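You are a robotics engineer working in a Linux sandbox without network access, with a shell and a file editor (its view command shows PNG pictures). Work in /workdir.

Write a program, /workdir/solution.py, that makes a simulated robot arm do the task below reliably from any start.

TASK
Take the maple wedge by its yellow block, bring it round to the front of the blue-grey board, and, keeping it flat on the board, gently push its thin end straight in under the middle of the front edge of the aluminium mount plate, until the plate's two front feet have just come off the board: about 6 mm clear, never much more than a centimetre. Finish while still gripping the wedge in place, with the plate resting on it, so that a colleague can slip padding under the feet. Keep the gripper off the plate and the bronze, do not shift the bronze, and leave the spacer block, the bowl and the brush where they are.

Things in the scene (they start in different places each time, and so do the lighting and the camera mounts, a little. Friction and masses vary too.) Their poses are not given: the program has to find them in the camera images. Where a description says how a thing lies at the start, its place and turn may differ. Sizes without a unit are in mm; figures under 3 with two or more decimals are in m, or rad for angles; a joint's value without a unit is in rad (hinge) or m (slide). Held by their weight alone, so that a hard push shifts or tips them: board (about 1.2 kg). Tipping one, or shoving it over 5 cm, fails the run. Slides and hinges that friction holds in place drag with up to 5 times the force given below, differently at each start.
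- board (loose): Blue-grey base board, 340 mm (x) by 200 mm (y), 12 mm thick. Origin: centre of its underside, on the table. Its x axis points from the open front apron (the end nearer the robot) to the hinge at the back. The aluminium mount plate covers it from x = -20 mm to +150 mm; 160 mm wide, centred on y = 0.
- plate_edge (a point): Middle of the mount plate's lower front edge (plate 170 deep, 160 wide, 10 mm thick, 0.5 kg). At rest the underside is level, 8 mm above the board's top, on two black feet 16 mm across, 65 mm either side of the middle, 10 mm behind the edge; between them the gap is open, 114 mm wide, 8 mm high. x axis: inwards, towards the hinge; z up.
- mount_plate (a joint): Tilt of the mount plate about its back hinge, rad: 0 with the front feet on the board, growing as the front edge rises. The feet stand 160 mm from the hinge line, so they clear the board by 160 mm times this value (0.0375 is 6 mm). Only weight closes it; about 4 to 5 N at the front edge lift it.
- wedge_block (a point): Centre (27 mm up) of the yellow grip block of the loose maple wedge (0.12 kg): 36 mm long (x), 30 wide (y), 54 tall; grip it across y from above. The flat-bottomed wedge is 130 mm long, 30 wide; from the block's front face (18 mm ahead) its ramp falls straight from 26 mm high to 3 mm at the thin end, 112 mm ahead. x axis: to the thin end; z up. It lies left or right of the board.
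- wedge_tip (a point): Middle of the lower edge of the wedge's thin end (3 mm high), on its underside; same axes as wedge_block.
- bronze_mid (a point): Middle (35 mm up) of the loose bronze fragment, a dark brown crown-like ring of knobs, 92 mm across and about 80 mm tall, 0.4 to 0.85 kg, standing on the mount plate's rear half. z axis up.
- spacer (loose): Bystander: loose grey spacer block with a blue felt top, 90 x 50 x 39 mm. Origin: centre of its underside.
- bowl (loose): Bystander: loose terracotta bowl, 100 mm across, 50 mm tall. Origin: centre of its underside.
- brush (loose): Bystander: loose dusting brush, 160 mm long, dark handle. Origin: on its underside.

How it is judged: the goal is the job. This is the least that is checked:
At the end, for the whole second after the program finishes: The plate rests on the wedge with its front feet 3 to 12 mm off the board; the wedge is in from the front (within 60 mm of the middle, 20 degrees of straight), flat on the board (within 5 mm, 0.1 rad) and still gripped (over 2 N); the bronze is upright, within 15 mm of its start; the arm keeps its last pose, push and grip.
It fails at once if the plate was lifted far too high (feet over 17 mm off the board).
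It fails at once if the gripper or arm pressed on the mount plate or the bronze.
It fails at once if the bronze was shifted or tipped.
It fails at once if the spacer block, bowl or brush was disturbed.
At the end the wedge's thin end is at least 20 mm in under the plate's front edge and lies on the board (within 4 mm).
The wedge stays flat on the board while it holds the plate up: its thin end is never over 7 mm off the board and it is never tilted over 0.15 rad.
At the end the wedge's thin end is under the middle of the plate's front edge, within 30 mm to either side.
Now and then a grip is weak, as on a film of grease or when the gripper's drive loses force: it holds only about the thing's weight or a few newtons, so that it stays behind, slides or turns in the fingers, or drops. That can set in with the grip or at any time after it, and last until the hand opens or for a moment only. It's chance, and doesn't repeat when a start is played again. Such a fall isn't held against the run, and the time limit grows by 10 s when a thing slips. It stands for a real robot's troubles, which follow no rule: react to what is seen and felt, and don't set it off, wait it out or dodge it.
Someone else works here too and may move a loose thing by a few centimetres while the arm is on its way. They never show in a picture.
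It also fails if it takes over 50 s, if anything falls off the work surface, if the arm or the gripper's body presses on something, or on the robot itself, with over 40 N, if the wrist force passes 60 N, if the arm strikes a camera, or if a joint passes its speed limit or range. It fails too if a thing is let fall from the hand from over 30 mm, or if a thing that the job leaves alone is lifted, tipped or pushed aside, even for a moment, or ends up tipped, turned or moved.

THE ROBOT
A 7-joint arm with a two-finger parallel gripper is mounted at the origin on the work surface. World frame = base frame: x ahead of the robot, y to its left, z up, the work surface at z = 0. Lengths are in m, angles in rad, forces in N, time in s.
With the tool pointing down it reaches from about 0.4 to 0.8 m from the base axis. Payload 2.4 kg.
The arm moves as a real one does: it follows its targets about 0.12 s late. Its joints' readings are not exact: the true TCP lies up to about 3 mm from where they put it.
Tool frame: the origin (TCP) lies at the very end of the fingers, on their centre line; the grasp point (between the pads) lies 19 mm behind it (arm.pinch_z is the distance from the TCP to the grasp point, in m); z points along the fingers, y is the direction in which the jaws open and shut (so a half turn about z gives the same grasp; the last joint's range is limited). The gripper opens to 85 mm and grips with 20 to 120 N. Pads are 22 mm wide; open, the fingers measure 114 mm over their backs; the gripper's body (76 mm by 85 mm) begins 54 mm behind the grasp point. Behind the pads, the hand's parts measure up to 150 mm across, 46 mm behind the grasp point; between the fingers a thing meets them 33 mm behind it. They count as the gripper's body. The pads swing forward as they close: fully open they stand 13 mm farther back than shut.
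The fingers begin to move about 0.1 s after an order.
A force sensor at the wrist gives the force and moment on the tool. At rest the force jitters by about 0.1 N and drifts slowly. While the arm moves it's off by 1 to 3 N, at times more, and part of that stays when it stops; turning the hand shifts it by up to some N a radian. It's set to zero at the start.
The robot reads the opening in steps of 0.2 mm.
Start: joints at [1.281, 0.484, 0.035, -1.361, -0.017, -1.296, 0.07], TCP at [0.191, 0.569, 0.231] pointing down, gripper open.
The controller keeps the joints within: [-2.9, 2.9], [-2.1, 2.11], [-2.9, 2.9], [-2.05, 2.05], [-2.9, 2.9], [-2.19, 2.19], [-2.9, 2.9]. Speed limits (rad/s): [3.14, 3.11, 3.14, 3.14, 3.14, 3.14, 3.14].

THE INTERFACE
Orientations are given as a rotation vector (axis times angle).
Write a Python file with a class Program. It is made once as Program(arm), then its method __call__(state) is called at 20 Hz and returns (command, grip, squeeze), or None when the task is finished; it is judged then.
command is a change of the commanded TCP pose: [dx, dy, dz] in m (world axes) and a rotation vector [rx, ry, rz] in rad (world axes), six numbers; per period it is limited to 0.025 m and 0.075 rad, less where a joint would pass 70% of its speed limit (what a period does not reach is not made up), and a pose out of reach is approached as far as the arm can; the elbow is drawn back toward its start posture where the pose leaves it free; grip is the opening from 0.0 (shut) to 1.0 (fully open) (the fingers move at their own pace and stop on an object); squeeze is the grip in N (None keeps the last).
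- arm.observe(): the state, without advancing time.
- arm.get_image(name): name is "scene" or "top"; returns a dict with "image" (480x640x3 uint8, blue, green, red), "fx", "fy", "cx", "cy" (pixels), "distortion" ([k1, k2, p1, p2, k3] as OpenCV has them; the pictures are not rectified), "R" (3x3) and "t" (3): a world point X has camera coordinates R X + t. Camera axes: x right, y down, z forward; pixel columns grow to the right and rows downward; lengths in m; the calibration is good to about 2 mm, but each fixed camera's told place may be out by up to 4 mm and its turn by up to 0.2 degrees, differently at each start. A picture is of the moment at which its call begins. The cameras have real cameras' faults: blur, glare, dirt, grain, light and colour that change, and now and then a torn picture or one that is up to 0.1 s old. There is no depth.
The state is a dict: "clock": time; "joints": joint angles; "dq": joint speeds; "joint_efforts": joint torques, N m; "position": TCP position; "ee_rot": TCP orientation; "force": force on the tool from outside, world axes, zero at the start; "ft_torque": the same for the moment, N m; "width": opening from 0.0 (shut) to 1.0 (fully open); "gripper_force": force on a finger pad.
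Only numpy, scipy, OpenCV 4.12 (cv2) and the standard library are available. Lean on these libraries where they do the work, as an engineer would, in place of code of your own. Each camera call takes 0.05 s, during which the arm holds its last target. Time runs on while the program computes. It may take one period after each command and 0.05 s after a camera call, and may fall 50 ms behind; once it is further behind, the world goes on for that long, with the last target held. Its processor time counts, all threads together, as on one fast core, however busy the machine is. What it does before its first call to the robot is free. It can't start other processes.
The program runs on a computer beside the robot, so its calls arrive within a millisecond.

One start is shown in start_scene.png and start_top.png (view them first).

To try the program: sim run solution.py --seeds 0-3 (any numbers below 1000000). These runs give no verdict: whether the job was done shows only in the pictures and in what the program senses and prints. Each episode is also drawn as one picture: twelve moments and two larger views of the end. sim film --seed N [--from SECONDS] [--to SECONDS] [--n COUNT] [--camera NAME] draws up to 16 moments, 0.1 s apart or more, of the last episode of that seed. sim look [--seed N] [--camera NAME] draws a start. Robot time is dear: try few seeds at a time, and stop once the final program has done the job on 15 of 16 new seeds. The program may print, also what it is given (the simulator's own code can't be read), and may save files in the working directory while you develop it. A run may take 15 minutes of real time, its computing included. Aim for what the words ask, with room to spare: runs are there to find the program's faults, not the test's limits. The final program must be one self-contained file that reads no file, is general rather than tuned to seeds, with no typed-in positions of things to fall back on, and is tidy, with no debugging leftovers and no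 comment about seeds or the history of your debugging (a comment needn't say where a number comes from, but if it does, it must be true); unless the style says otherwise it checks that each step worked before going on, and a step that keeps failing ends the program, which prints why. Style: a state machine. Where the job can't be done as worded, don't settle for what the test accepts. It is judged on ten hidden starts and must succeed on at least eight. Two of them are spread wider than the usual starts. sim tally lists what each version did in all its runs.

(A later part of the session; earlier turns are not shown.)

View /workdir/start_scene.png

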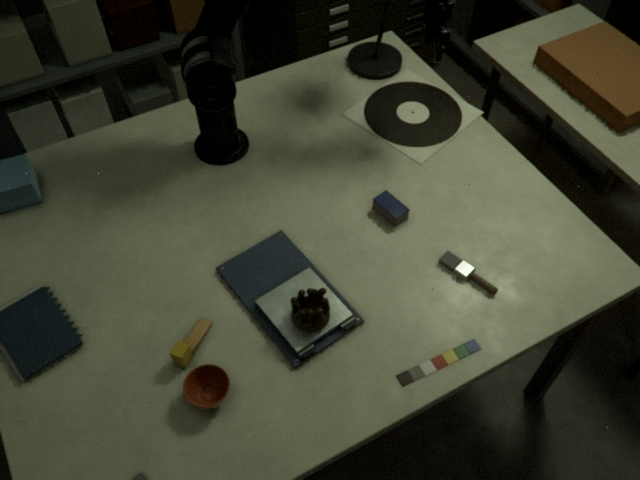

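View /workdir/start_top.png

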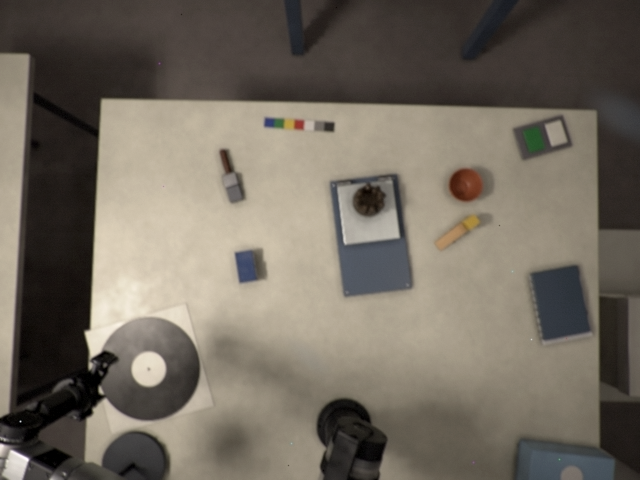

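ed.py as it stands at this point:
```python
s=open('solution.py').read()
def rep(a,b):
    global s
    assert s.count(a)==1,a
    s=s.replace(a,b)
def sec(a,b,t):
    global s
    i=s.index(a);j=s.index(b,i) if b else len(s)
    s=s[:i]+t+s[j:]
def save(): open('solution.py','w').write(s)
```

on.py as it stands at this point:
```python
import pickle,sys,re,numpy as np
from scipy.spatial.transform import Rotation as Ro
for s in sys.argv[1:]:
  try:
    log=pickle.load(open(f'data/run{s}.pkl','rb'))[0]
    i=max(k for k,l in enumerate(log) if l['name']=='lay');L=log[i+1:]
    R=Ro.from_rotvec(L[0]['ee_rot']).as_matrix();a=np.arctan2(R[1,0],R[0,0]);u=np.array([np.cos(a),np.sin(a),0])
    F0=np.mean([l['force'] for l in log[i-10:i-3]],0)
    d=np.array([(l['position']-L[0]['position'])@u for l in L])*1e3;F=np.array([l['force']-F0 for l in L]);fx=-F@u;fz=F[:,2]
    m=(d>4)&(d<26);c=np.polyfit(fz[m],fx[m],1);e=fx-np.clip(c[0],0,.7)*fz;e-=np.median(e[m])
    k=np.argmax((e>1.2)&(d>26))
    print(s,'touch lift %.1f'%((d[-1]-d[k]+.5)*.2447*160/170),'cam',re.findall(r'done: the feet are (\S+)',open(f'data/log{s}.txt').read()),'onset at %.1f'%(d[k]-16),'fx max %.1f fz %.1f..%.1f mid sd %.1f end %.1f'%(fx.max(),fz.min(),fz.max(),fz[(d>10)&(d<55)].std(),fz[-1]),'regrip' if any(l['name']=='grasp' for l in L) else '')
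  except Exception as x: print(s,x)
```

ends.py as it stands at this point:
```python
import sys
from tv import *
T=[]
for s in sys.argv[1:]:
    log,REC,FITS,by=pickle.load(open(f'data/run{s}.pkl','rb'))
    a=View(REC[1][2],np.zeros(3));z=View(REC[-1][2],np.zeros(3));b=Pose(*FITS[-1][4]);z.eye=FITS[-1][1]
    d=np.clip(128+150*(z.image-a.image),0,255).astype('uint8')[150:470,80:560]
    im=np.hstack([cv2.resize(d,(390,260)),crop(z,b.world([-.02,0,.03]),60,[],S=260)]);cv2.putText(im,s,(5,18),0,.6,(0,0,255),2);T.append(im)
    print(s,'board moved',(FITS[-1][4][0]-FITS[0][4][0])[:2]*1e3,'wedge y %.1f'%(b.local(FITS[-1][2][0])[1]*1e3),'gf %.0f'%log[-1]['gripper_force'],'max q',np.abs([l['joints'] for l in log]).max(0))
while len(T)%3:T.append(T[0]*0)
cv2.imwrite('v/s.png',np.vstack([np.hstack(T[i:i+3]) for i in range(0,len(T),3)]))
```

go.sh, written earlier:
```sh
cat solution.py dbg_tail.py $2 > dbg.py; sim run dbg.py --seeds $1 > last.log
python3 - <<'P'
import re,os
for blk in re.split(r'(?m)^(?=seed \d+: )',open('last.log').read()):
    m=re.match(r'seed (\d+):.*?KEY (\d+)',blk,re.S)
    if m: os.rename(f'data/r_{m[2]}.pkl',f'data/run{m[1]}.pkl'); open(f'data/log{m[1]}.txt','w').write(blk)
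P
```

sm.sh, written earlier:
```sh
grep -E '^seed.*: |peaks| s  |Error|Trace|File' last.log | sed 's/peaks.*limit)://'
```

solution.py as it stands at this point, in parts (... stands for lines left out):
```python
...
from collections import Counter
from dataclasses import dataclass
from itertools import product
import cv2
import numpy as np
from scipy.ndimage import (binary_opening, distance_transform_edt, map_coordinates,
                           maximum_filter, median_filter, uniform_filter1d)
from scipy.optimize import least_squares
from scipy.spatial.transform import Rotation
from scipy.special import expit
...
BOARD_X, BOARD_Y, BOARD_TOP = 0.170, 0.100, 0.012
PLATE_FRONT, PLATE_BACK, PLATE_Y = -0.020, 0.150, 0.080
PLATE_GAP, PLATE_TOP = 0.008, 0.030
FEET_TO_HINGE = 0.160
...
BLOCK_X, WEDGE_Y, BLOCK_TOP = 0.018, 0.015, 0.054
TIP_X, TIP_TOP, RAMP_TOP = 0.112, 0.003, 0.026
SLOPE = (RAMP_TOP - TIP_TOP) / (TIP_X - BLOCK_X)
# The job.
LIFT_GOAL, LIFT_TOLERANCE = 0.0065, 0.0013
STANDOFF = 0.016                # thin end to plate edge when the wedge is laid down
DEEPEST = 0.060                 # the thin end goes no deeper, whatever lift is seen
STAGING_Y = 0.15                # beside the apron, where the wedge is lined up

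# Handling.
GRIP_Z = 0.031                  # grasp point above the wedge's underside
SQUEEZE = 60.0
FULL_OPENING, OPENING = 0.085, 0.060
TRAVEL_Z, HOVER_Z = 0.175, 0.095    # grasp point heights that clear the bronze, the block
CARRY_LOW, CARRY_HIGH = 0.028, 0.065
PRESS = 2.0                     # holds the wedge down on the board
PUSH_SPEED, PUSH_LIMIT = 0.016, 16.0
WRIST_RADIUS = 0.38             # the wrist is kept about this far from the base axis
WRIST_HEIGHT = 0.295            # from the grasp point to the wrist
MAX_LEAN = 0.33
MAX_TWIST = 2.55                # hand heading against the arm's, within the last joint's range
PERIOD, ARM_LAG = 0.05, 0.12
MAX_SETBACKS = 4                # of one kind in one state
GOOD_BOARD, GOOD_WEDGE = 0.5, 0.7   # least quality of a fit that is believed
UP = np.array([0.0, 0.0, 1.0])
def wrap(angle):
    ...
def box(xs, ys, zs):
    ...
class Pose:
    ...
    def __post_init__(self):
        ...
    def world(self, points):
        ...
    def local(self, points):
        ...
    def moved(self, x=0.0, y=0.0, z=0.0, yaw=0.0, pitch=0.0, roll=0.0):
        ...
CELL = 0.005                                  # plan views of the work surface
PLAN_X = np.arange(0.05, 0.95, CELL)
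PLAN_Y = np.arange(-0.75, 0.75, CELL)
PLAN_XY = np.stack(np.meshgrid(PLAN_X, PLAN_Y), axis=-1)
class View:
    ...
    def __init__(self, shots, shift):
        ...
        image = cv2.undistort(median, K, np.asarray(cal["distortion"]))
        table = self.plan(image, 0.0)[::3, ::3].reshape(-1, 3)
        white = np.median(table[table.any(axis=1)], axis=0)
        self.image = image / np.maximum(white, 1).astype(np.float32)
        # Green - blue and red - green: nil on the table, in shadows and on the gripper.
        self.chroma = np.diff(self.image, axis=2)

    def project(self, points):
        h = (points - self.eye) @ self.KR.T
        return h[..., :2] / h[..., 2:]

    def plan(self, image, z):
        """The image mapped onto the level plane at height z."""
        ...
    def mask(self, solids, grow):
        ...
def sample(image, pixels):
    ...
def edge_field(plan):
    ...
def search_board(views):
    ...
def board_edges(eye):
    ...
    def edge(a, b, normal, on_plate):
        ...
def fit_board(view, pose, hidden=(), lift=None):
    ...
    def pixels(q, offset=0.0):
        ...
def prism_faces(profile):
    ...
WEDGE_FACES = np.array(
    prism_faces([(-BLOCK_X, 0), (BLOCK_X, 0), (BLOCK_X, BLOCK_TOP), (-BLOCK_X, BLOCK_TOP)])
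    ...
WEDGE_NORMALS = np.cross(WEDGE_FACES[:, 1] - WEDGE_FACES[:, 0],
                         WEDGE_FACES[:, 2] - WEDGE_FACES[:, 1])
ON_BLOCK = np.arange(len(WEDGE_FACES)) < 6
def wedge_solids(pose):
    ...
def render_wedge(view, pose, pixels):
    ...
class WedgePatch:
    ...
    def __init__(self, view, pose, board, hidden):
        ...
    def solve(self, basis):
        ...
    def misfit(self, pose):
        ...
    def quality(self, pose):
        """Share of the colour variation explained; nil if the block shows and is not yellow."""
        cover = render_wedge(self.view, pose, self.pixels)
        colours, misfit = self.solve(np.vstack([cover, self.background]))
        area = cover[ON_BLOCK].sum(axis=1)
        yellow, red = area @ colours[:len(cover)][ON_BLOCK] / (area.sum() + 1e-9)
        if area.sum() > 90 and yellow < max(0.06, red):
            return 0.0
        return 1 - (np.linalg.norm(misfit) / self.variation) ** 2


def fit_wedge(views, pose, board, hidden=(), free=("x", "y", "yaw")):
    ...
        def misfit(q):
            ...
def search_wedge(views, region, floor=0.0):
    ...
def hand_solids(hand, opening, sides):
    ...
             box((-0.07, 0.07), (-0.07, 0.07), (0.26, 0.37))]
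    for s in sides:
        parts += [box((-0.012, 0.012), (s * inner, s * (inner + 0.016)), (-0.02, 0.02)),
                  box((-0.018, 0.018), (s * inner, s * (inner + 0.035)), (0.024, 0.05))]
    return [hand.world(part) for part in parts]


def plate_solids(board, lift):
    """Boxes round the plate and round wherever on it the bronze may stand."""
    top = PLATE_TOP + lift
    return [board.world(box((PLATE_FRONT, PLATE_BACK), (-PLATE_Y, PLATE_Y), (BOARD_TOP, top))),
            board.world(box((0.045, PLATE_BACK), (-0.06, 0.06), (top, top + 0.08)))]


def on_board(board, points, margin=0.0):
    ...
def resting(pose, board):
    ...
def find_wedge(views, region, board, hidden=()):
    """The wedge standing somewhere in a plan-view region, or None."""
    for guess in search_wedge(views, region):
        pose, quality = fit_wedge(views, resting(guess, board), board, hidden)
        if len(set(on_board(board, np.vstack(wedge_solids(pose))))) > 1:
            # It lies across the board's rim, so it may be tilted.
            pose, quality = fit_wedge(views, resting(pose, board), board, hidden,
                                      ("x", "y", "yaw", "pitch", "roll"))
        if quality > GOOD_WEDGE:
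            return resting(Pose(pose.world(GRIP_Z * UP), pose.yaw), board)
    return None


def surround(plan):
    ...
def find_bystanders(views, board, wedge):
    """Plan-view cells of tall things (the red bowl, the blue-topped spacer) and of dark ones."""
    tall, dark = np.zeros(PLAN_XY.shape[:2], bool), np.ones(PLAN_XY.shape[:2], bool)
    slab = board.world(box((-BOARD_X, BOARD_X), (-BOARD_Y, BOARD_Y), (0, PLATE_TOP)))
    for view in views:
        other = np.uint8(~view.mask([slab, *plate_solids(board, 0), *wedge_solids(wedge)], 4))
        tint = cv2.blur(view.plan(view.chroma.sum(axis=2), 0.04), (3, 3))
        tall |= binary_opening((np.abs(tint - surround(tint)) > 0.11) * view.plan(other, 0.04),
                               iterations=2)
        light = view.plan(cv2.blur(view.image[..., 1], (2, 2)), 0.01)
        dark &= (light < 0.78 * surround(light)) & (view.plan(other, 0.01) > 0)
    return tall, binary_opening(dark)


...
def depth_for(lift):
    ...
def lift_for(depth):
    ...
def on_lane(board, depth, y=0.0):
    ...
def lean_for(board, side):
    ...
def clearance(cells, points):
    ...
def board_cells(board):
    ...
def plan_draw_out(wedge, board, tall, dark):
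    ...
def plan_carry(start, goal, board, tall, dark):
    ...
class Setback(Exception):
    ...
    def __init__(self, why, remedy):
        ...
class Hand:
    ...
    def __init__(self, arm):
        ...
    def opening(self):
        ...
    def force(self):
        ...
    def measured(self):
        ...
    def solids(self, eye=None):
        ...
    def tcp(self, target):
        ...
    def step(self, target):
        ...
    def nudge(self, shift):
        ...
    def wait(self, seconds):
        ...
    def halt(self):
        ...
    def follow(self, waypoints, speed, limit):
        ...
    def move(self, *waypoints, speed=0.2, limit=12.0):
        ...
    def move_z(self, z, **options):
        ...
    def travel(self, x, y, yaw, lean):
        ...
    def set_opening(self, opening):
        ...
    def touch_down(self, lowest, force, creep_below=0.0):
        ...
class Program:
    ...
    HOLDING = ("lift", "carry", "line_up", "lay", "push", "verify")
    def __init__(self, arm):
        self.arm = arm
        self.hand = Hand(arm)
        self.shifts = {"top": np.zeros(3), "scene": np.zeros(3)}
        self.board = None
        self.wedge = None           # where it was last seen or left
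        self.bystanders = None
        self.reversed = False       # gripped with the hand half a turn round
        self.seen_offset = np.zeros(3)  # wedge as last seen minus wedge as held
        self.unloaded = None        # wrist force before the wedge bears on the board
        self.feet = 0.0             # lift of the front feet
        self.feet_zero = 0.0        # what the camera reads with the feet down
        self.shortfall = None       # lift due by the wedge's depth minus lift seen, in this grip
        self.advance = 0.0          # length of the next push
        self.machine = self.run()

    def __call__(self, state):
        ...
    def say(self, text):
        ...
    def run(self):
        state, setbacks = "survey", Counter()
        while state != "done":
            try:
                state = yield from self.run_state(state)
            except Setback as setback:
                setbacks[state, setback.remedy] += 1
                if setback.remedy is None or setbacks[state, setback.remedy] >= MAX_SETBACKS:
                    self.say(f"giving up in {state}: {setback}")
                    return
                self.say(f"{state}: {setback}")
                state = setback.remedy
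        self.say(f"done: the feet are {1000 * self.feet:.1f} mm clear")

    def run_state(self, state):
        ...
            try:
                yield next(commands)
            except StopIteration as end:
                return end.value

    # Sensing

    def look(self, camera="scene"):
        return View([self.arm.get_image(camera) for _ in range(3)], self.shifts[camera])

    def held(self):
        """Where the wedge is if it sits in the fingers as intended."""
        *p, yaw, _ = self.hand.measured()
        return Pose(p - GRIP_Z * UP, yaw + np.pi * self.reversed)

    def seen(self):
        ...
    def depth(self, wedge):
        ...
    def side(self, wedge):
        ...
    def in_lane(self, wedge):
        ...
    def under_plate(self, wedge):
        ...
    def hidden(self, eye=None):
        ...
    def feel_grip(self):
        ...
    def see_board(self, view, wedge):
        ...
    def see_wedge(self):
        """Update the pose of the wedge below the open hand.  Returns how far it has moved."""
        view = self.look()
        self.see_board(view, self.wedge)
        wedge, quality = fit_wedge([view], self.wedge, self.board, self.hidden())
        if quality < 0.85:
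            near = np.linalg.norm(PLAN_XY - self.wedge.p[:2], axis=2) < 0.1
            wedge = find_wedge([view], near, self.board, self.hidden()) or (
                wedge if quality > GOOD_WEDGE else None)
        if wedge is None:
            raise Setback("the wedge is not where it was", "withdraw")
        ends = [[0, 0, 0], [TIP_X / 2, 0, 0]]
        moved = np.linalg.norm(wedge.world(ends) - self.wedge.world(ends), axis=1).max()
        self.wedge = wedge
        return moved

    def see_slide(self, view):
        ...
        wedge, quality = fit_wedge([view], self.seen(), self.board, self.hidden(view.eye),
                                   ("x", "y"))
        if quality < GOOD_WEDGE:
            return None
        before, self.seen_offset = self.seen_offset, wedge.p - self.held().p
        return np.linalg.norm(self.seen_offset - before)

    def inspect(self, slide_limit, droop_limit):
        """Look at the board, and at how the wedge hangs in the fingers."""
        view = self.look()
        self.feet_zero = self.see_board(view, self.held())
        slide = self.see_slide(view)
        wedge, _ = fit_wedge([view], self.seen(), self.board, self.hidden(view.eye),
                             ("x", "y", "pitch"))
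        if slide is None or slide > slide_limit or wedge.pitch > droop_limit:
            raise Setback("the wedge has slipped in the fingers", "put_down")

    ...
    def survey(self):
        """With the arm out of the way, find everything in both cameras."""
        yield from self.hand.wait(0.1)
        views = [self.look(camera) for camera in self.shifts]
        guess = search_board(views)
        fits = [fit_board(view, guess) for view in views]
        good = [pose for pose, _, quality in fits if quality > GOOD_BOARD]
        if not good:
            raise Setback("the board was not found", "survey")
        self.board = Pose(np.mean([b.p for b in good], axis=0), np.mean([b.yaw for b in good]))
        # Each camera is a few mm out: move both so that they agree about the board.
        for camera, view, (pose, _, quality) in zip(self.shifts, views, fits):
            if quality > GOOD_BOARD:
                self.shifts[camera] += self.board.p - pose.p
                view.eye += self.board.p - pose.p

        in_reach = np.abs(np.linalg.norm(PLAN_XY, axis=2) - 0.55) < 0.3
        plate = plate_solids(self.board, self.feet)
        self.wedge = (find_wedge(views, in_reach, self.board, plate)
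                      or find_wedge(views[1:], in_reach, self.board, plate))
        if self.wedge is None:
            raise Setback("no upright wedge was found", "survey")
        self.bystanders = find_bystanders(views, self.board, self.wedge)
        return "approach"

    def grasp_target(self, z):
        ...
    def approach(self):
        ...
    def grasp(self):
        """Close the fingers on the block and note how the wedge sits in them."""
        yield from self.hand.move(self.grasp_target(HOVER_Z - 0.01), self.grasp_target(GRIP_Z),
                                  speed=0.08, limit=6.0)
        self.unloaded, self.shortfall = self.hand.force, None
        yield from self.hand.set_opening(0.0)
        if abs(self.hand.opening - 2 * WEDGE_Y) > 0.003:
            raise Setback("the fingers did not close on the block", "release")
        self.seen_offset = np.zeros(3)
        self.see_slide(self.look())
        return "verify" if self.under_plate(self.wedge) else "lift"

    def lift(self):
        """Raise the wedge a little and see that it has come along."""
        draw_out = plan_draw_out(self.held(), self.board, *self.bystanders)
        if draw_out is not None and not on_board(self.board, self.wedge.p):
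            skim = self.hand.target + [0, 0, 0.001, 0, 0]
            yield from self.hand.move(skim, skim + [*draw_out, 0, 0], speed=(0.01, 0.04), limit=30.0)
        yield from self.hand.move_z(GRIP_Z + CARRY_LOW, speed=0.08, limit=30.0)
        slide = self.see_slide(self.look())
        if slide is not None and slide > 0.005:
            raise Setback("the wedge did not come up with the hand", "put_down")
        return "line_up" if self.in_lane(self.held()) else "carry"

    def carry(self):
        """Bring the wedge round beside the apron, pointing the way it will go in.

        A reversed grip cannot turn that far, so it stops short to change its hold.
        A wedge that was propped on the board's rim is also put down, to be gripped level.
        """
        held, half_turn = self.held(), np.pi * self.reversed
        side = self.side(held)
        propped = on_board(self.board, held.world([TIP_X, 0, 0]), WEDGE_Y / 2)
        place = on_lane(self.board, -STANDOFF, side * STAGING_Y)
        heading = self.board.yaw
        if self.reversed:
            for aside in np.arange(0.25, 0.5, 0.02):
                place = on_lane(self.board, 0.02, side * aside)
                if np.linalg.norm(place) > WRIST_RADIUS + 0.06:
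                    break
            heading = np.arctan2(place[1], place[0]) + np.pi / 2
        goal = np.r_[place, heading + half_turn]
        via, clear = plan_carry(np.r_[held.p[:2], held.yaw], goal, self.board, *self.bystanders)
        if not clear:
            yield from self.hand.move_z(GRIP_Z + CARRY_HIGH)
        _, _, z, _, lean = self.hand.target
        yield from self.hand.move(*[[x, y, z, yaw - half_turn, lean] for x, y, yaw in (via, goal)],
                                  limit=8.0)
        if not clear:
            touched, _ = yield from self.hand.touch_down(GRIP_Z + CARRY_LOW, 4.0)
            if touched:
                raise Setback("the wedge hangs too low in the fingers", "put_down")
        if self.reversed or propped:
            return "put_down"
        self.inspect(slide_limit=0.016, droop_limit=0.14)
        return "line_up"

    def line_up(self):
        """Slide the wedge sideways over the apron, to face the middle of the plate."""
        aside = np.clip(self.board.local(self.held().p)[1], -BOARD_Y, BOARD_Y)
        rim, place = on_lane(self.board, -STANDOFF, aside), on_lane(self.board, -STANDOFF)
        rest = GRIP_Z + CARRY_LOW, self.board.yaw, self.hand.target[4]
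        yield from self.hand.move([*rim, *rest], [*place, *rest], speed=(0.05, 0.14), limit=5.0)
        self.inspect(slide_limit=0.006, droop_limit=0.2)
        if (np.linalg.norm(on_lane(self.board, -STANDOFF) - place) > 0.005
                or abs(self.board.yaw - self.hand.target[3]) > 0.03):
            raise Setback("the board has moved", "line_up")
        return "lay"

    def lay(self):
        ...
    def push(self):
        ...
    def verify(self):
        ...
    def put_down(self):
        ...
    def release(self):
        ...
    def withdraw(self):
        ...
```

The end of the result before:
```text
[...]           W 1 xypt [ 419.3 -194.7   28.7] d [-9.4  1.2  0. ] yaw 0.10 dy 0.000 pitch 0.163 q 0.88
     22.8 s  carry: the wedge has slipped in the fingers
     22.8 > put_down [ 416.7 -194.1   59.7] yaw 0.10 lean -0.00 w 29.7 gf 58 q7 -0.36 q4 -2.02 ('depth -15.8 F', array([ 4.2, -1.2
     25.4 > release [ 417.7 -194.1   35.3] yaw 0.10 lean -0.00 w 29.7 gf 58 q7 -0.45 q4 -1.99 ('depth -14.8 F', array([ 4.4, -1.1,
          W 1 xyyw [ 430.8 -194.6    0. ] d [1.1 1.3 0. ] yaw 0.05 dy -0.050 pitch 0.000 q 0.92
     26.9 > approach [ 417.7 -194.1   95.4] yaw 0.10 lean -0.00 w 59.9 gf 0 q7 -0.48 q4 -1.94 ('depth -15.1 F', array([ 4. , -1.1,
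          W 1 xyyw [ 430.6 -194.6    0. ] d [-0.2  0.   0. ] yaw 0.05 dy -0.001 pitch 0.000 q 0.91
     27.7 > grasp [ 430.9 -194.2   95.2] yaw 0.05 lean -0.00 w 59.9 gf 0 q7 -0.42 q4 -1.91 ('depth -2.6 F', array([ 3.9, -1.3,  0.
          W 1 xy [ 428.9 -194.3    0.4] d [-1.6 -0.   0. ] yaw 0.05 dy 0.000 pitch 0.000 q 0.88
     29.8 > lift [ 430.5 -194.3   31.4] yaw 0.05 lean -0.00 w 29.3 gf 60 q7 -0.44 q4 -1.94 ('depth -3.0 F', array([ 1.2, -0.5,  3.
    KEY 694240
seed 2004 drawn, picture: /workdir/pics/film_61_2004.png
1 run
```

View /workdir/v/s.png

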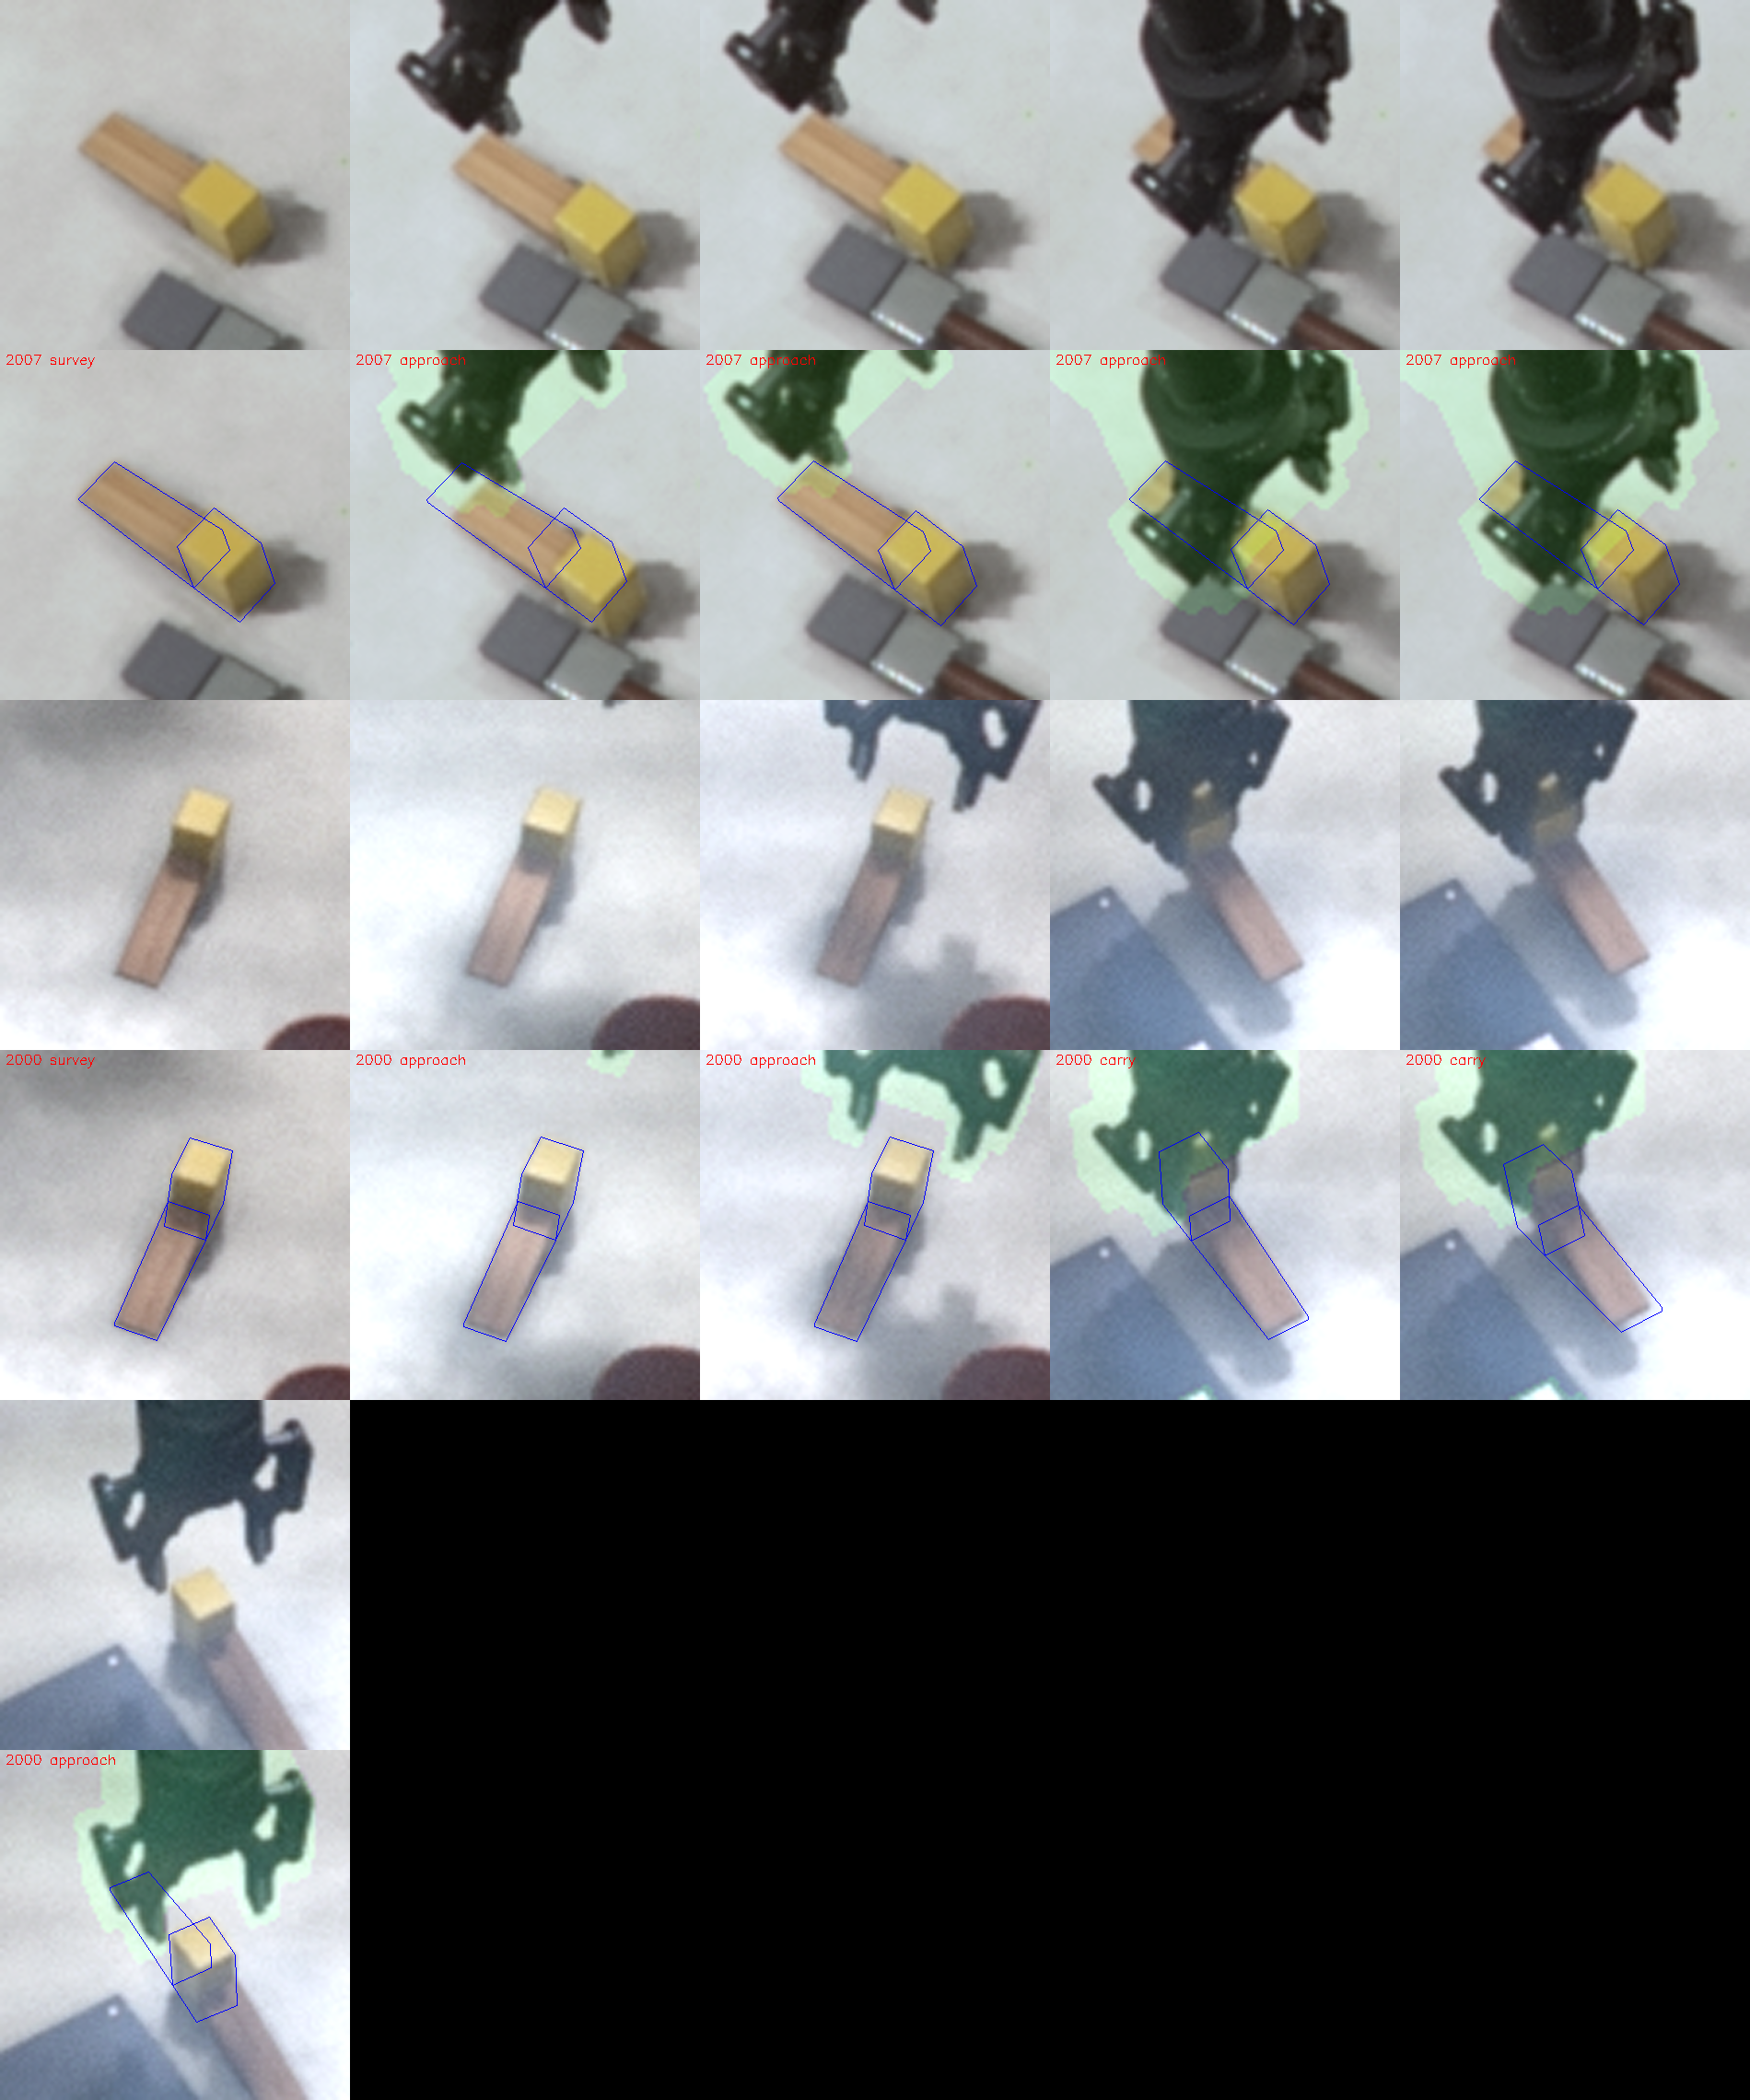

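```bash
cd /workdir; python3 - <<'E'
import ed
from ed import *
rep('''GRIP_Z = 0.031                  # grasp point above the wedge's underside
''','''GRIP_DEEP, GRIP_HIGH = 0.031, 0.045     # grasp point above the wedge's underside
''')
rep('FULL_OPENING, OPENING = 0.085, 0.060','FULL_OPENING, OPENING, NARROW_OPENING = 0.085, 0.060, 0.048')
sec('        yield from self.hand.move(self.grasp_target(HOVER_Z - 0.01)','        self.unloaded, self.shortfall = self.hand.force','''        tall, dark = self.bystanders
        beside = self.wedge.world([[0, -0.03, 0], [0, 0.03, 0]])
        on_table = self.wedge.p[2] == 0
        crowded = on_table and clearance(tall | dark | board_cells(self.board), beside).min() < 0.012
        self.grip_z = GRIP_HIGH if crowded or self.setbacks["grasp", "put_down"] else GRIP_DEEP
        speed = 0.08
        if on_table and clearance(tall, beside).min() < 0.006:
            speed = 0.025
            yield from self.hand.set_opening(NARROW_OPENING)
        yield from self.hand.move(self.grasp_target(HOVER_Z - 0.01), self.grasp_target(GRIP_Z),
                                  speed=speed, limit=6.0)
''')
ed.s=ed.s.replace('pose.world(GRIP_Z * UP)','pose.world(GRIP_DEEP * UP)').replace('GRIP_Z','self.grip_z')
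rep('''        state, setbacks = "survey", Counter()
''','''        state = "survey"
''')
rep('''                setbacks[state, setback.remedy] += 1
                if setback.remedy is None or setbacks[state, setback.remedy] >= MAX_SETBACKS:''','''                self.setbacks[state, setback.remedy] += 1
                if setback.remedy is None or self.setbacks[state, setback.remedy] >= MAX_SETBACKS:''')
rep('''        self.machine = self.run()''','''        self.setbacks = Counter()   # by state and remedy
        self.machine = self.run()''')
rep('''        self.reversed = False ''','''        self.grip_z = GRIP_DEEP
        self.reversed = False ''')
rep('''"""Close the fingers on the block and note how the wedge sits in them."""''','''"""Close the fingers on the block, high up if something lies beside it."""''')
sec('    def inspect','    # States','''    def inspect(self, slide_limit):
        """Look at the board, and at how the wedge hangs in the fingers."""
        view = self.look_at(self.held())
        self.feet_zero = self.see_board(view, self.held())
        slide = self.see_slide(view)
        if slide is None or slide > slide_limit:
            raise Setback("the wedge has slipped in the fingers", "put_down")

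''')
rep(', droop_limit=0.14','');rep(', droop_limit=0.2','')
rep('''    def held(self):''','''    def look_at(self, wedge):
        """A scene view with its colours corrected for the haze round the hand and the wedge."""
        view = self.look("scene")
        hand = self.hand.solids()
        near = view.mask(wedge_solids(wedge), 60)
        things = view.mask([*hand, *wedge_solids(wedge), board_solid(self.board)], 3)
        view.remove_haze(near & view.mask(hand, 0), near & ~things)
        return view

    def held(self):''')
rep('def look(self, camera="scene")','def look(self, camera)')
rep('''        view = self.look()
        self.see_board(view, self.wedge)''','''        view = self.look_at(self.wedge)
        self.see_board(view, self.wedge)''')
ed.s=ed.s.replace('self.look()','self.look_at(self.held())')
rep('''    def project(self, points):''','''    def remove_haze(self, on_hand, on_table):
        """Recompute the chroma so that the black hand and the table near it are both neutral."""
        if min(on_hand.sum(), on_table.sum()) < 500:
            return
        hand = self.image[on_hand]
        black = hand[np.argsort(hand.sum(axis=1))[:len(hand) // 5]].mean(axis=0)
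        white = np.median(self.image[on_table], axis=0)
        self.chroma = np.diff((self.image - black) / np.maximum(white - black, 0.3), axis=2)

    def project(self, points):''')
rep('''def plate_solids''','''def board_solid(board):
    return board.world(box((-BOARD_X, BOARD_X), (-BOARD_Y, BOARD_Y), (0, PLATE_TOP)))


def plate_solids''')
rep('''    slab = board.world(box((-BOARD_X, BOARD_X), (-BOARD_Y, BOARD_Y), (0, PLATE_TOP)))
    for view''','''    known = [board_solid(board), *plate_solids(board, 0), *wedge_solids(wedge)]
    for view''')
rep('[slab, *plate_solids(board, 0), *wedge_solids(wedge)], 4','known, 4')
rep('area.sum() > 90 and','area.sum() > 140 and')
sec('        if quality < 0.85:','        ends = [[0, 0, 0]','''        if quality < 0.9:
            near = np.linalg.norm(PLAN_XY - self.wedge.p[:2], axis=2) < 0.1
            other, other_quality = find_wedge([view], near, self.board, self.hidden())
            if other_quality > quality + 0.06:
                wedge, quality = other, other_quality
        if quality < GOOD_WEDGE:
            raise Setback("the wedge is not where it was", "withdraw")
''')
rep('in a plan-view region, or None."""','in a plan-view region, or None, and the fit\'s quality."""')
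rep('''pose.yaw), board)
    return None''','''pose.yaw), board), quality
    return None, 0.0''')
rep('''self.board, plate)
                      or find_wedge(views[1:], in_reach, self.board, plate))''','''self.board, plate)[0]
                      or find_wedge(views[1:], in_reach, self.board, plate)[0])''')
rep('''skim + [*draw_out, 0, 0], speed''','''skim + [*draw_out, 0, 0],
                                      speed''')
rep('''        crowded = on_table and clearance(tall | dark | board_cells(self.board), beside).min() < 0.012''','''        things = tall | dark | board_cells(self.board)
        crowded = on_table and clearance(things, beside).min() < 0.012''')
save()
E
awk 'length>100' solution.py; for s in 2000 2004 2007; do bash go.sh $s; bash sm.sh; grep -E ' W |> lift' last.log | cut -c1-110; done; python3 on.py 2000 2004 2007; python3 ends.py 2000 2004 2007
```

View /workdir/v/s.png

```text
seed 2000: ran (20.29 s, 0.24 s of it while the program computed)
   {'wrist_N': 8.56, 'joint_speed': 0.33}; upsets: ['wedge was moved 18 mm at 1.9 s']
      3.0 s  approach: the wedge has moved
     19.0 s  done: the feet are 5.3 mm clear
seed 2000 drawn, picture: /workdir/pics/film_62_2000.png
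          W 2 xyyw [492.4 372.3   0. ] d [ 2.4 -2.7  0. ] yaw -0.99 dy -0.016 pitch 0.000 q 0.95
          W 1 xyyw [511.4 371.2   0. ] d [19.  -1.1  0. ] yaw -1.00 dy -0.007 pitch 0.000 q 0.94
          W 1 xyyw [511.5 371.2   0. ] d [0.1 0.  0. ] yaw -1.00 dy -0.004 pitch 0.000 q 0.94
          W 1 xy [511.5 374.5   0.3] d [-0.1  3.   0. ] yaw -1.00 dy 0.000 pitch 0.000 q 0.86
      6.2 > lift [511.6 371.5  31.3] yaw -1.00 lean -0.00 w 29.5 gf 59 q7 1.65 q4 -1.43 ('depth 21.4 F', array
          W 1 xy [512.2 374.9  28.4] d [0.4 0.2 0. ] yaw -1.00 dy 0.000 pitch 0.000 q 0.86
          W 1 xy [429.  109.8  29.1] d [ 5.2 -2.5  0. ] yaw 0.00 dy 0.000 pitch 0.000 q 0.81
          W 1 xy [429.9 -40.3  28.3] d [-0.1 -0.5  0. ] yaw 0.00 dy 0.000 pitch 0.000 q 0.89
          W 1 xy [487.4 -39.   12. ] d [-0.6  1.2  0. ] yaw 0.00 dy 0.000 pitch 0.000 q 0.91
seed 2004: ran (34.4 s, 0.25 s of it while the program computed)
   {'wrist_N': 14.18, 'joint_speed': 0.41}; upsets: ['wedge was moved 35 mm at 3.2 s']
      4.0 s  approach: the wedge has moved
     31.6 s  verify: the feet are 5.0 mm clear
     33.1 s  done: the feet are 6.5 mm clear
seed 2004 drawn, picture: /workdir/pics/film_63_2004.png
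          W 2 xyyw [ 614.  -332.6    0. ] d [ 4.  -2.6  0. ] yaw 3.06 dy -0.009 pitch 0.000 q 0.95
          W 1 xyyw [ 624.1 -329.2    0. ] d [10.1  3.4  0. ] yaw 3.06 dy -0.003 pitch 0.000 q 0.00
          W 1 xyyw [ 615.3 -298.6    0. ] d [0.3 1.4 0. ] yaw 3.05 dy -0.021 pitch 0.000 q 0.95
          W 1 xyyw [ 614.6 -298.5    0. ] d [-0.7  0.1  0. ] yaw 3.05 dy 0.003 pitch 0.000 q 0.95
          W 1 xy [ 613.3 -295.8   -0.1] d [-1.3  2.2  0. ] yaw 3.05 dy 0.000 pitch 0.000 q 0.83
      7.2 > lift [ 614.7 -298.    30.9] yaw -0.09 lean -0.00 w 29.3 gf 59 q7 -0.31 q4 -1.26 ('depth -50.4 F', 
          W 1 xy [ 613.2 -296.3   28.3] d [-0.3 -0.4  0. ] yaw 3.05 dy 0.000 pitch 0.000 q 0.82
          W 1 xyyw [ 466.3 -291.5    0. ] d [ 6.3 -3.7  0. ] yaw 4.17 dy 0.021 pitch 0.000 q 0.91
          W 1 xyyw [ 466.4 -291.3    0. ] d [0.1 0.2 0. ] yaw 4.17 dy -0.002 pitch 0.000 q 0.92
          W 1 xy [ 467.3 -292.5    0.5] d [ 0.6 -1.4  0. ] yaw -2.11 dy 0.000 pitch 0.000 q 0.93
     19.1 > lift [ 466.8 -291.1   31.5] yaw -2.11 lean -0.00 w 29.5 gf 58 q7 1.47 q4 -1.66 ('depth -155.3 F', 
          W 1 xy [ 467.8 -292.4   28.7] d [-0.2  0.4  0. ] yaw -2.11 dy 0.000 pitch 0.000 q 0.92
          W 1 xy [ 428.5 -195.5   28.8] d [11.4 -0.4  0. ] yaw 0.10 dy 0.000 pitch 0.000 q 0.89
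          W 1 xy [414.2 -45.1  28.7] d [-0.8  0.3  0. ] yaw 0.09 dy 0.000 pitch 0.000 q 0.86
          W 1 xy [464.6 -40.1  12.3] d [-2.4 -0.1  0. ] yaw 0.09 dy 0.000 pitch 0.000 q 0.82
          W 1 xy [470.6 -39.4  12.3] d [-0.4  0.2  0. ] yaw 0.09 dy 0.000 pitch 0.000 q 0.87
seed 2007: ran (22.6 s, 0.35 s of it while the program computed)
   {'wrist_N': 11.25, 'joint_speed': 0.48}; upsets: ['wedge was moved 34 mm at 3.7 s']
      4.4 s  approach: the wedge has moved
     21.3 s  done: the feet are 5.7 mm clear
seed 2007 drawn, picture: /workdir/pics/film_64_2007.png
          W 2 xyyw [ 629.5 -298.2    0. ] d [-0.5  1.8  0. ] yaw -2.77 dy 0.018 pitch 0.000 q 0.96
          W 1 xyyw [ 642.6 -308.4    0. ] d [ 13.1 -10.2   0. ] yaw -2.75 dy 0.022 pitch 0.000 q 0.72
          W 1 xyyw [ 662.3 -303.4    0. ] d [2.3 1.6 0. ] yaw -2.78 dy 0.014 pitch 0.000 q 0.97
          W 1 xyyw [ 661.3 -303.6    0. ] d [-1.  -0.2  0. ] yaw -2.77 dy 0.011 pitch 0.000 q 0.97
          W 1 xy [ 661.2 -303.2    0.4] d [-0.3  0.1  0. ] yaw -2.77 dy 0.000 pitch 0.000 q 0.92
      7.5 > lift [ 661.5 -303.3   45.4] yaw -2.77 lean -0.00 w 28.9 gf 62 q7 2.37 q4 -1.05 ('depth -2.7 F', ar
          W 1 xy [ 661.6 -303.4   28.6] d [-0.1 -0.   0. ] yaw -2.77 dy 0.000 pitch 0.000 q 0.91
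          W 1 xy [407.8 -70.6  29. ] d [1.9 2.5 0. ] yaw 0.09 dy 0.000 pitch 0.000 q 0.95
          W 1 xy [394.2  78.   28.3] d [0.5 1.  0. ] yaw 0.10 dy 0.000 pitch 0.000 q 0.94
          W 1 xy [454.5  83.8  12. ] d [-1.2 -0.4  0. ] yaw 0.10 dy 0.000 pitch 0.000 q 0.94
2000 touch lift 5.8 cam ['5.3'] onset at 17.5 fx max 4.7 fz -0.4..10.0 mid sd 2.1 end 7.2 
2004 touch lift 7.7 cam ['6.5'] onset at 10.9 fx max 5.6 fz -0.3..12.6 mid sd 1.9 end 12.6 
2007 touch lift 6.6 cam ['5.7'] onset at 17.4 fx max 5.4 fz -0.6..11.8 mid sd 2.2 end 7.9 
2000 board moved [-1.   0.3] wedge y 1.5 gf 59 max q [1.3 0.8 0.3 2.  0.2 1.3 1.7]
2004 board moved [-0.1  0.5] wedge y -1.2 gf 59 max q [1.3 0.9 0.5 2.  0.4 1.3 1.5]
2007 board moved [-0.2 -0. ] wedge y 2.3 gf 63 max q [1.3 1.  0.4 2.  0.3 1.3 2.4]
```

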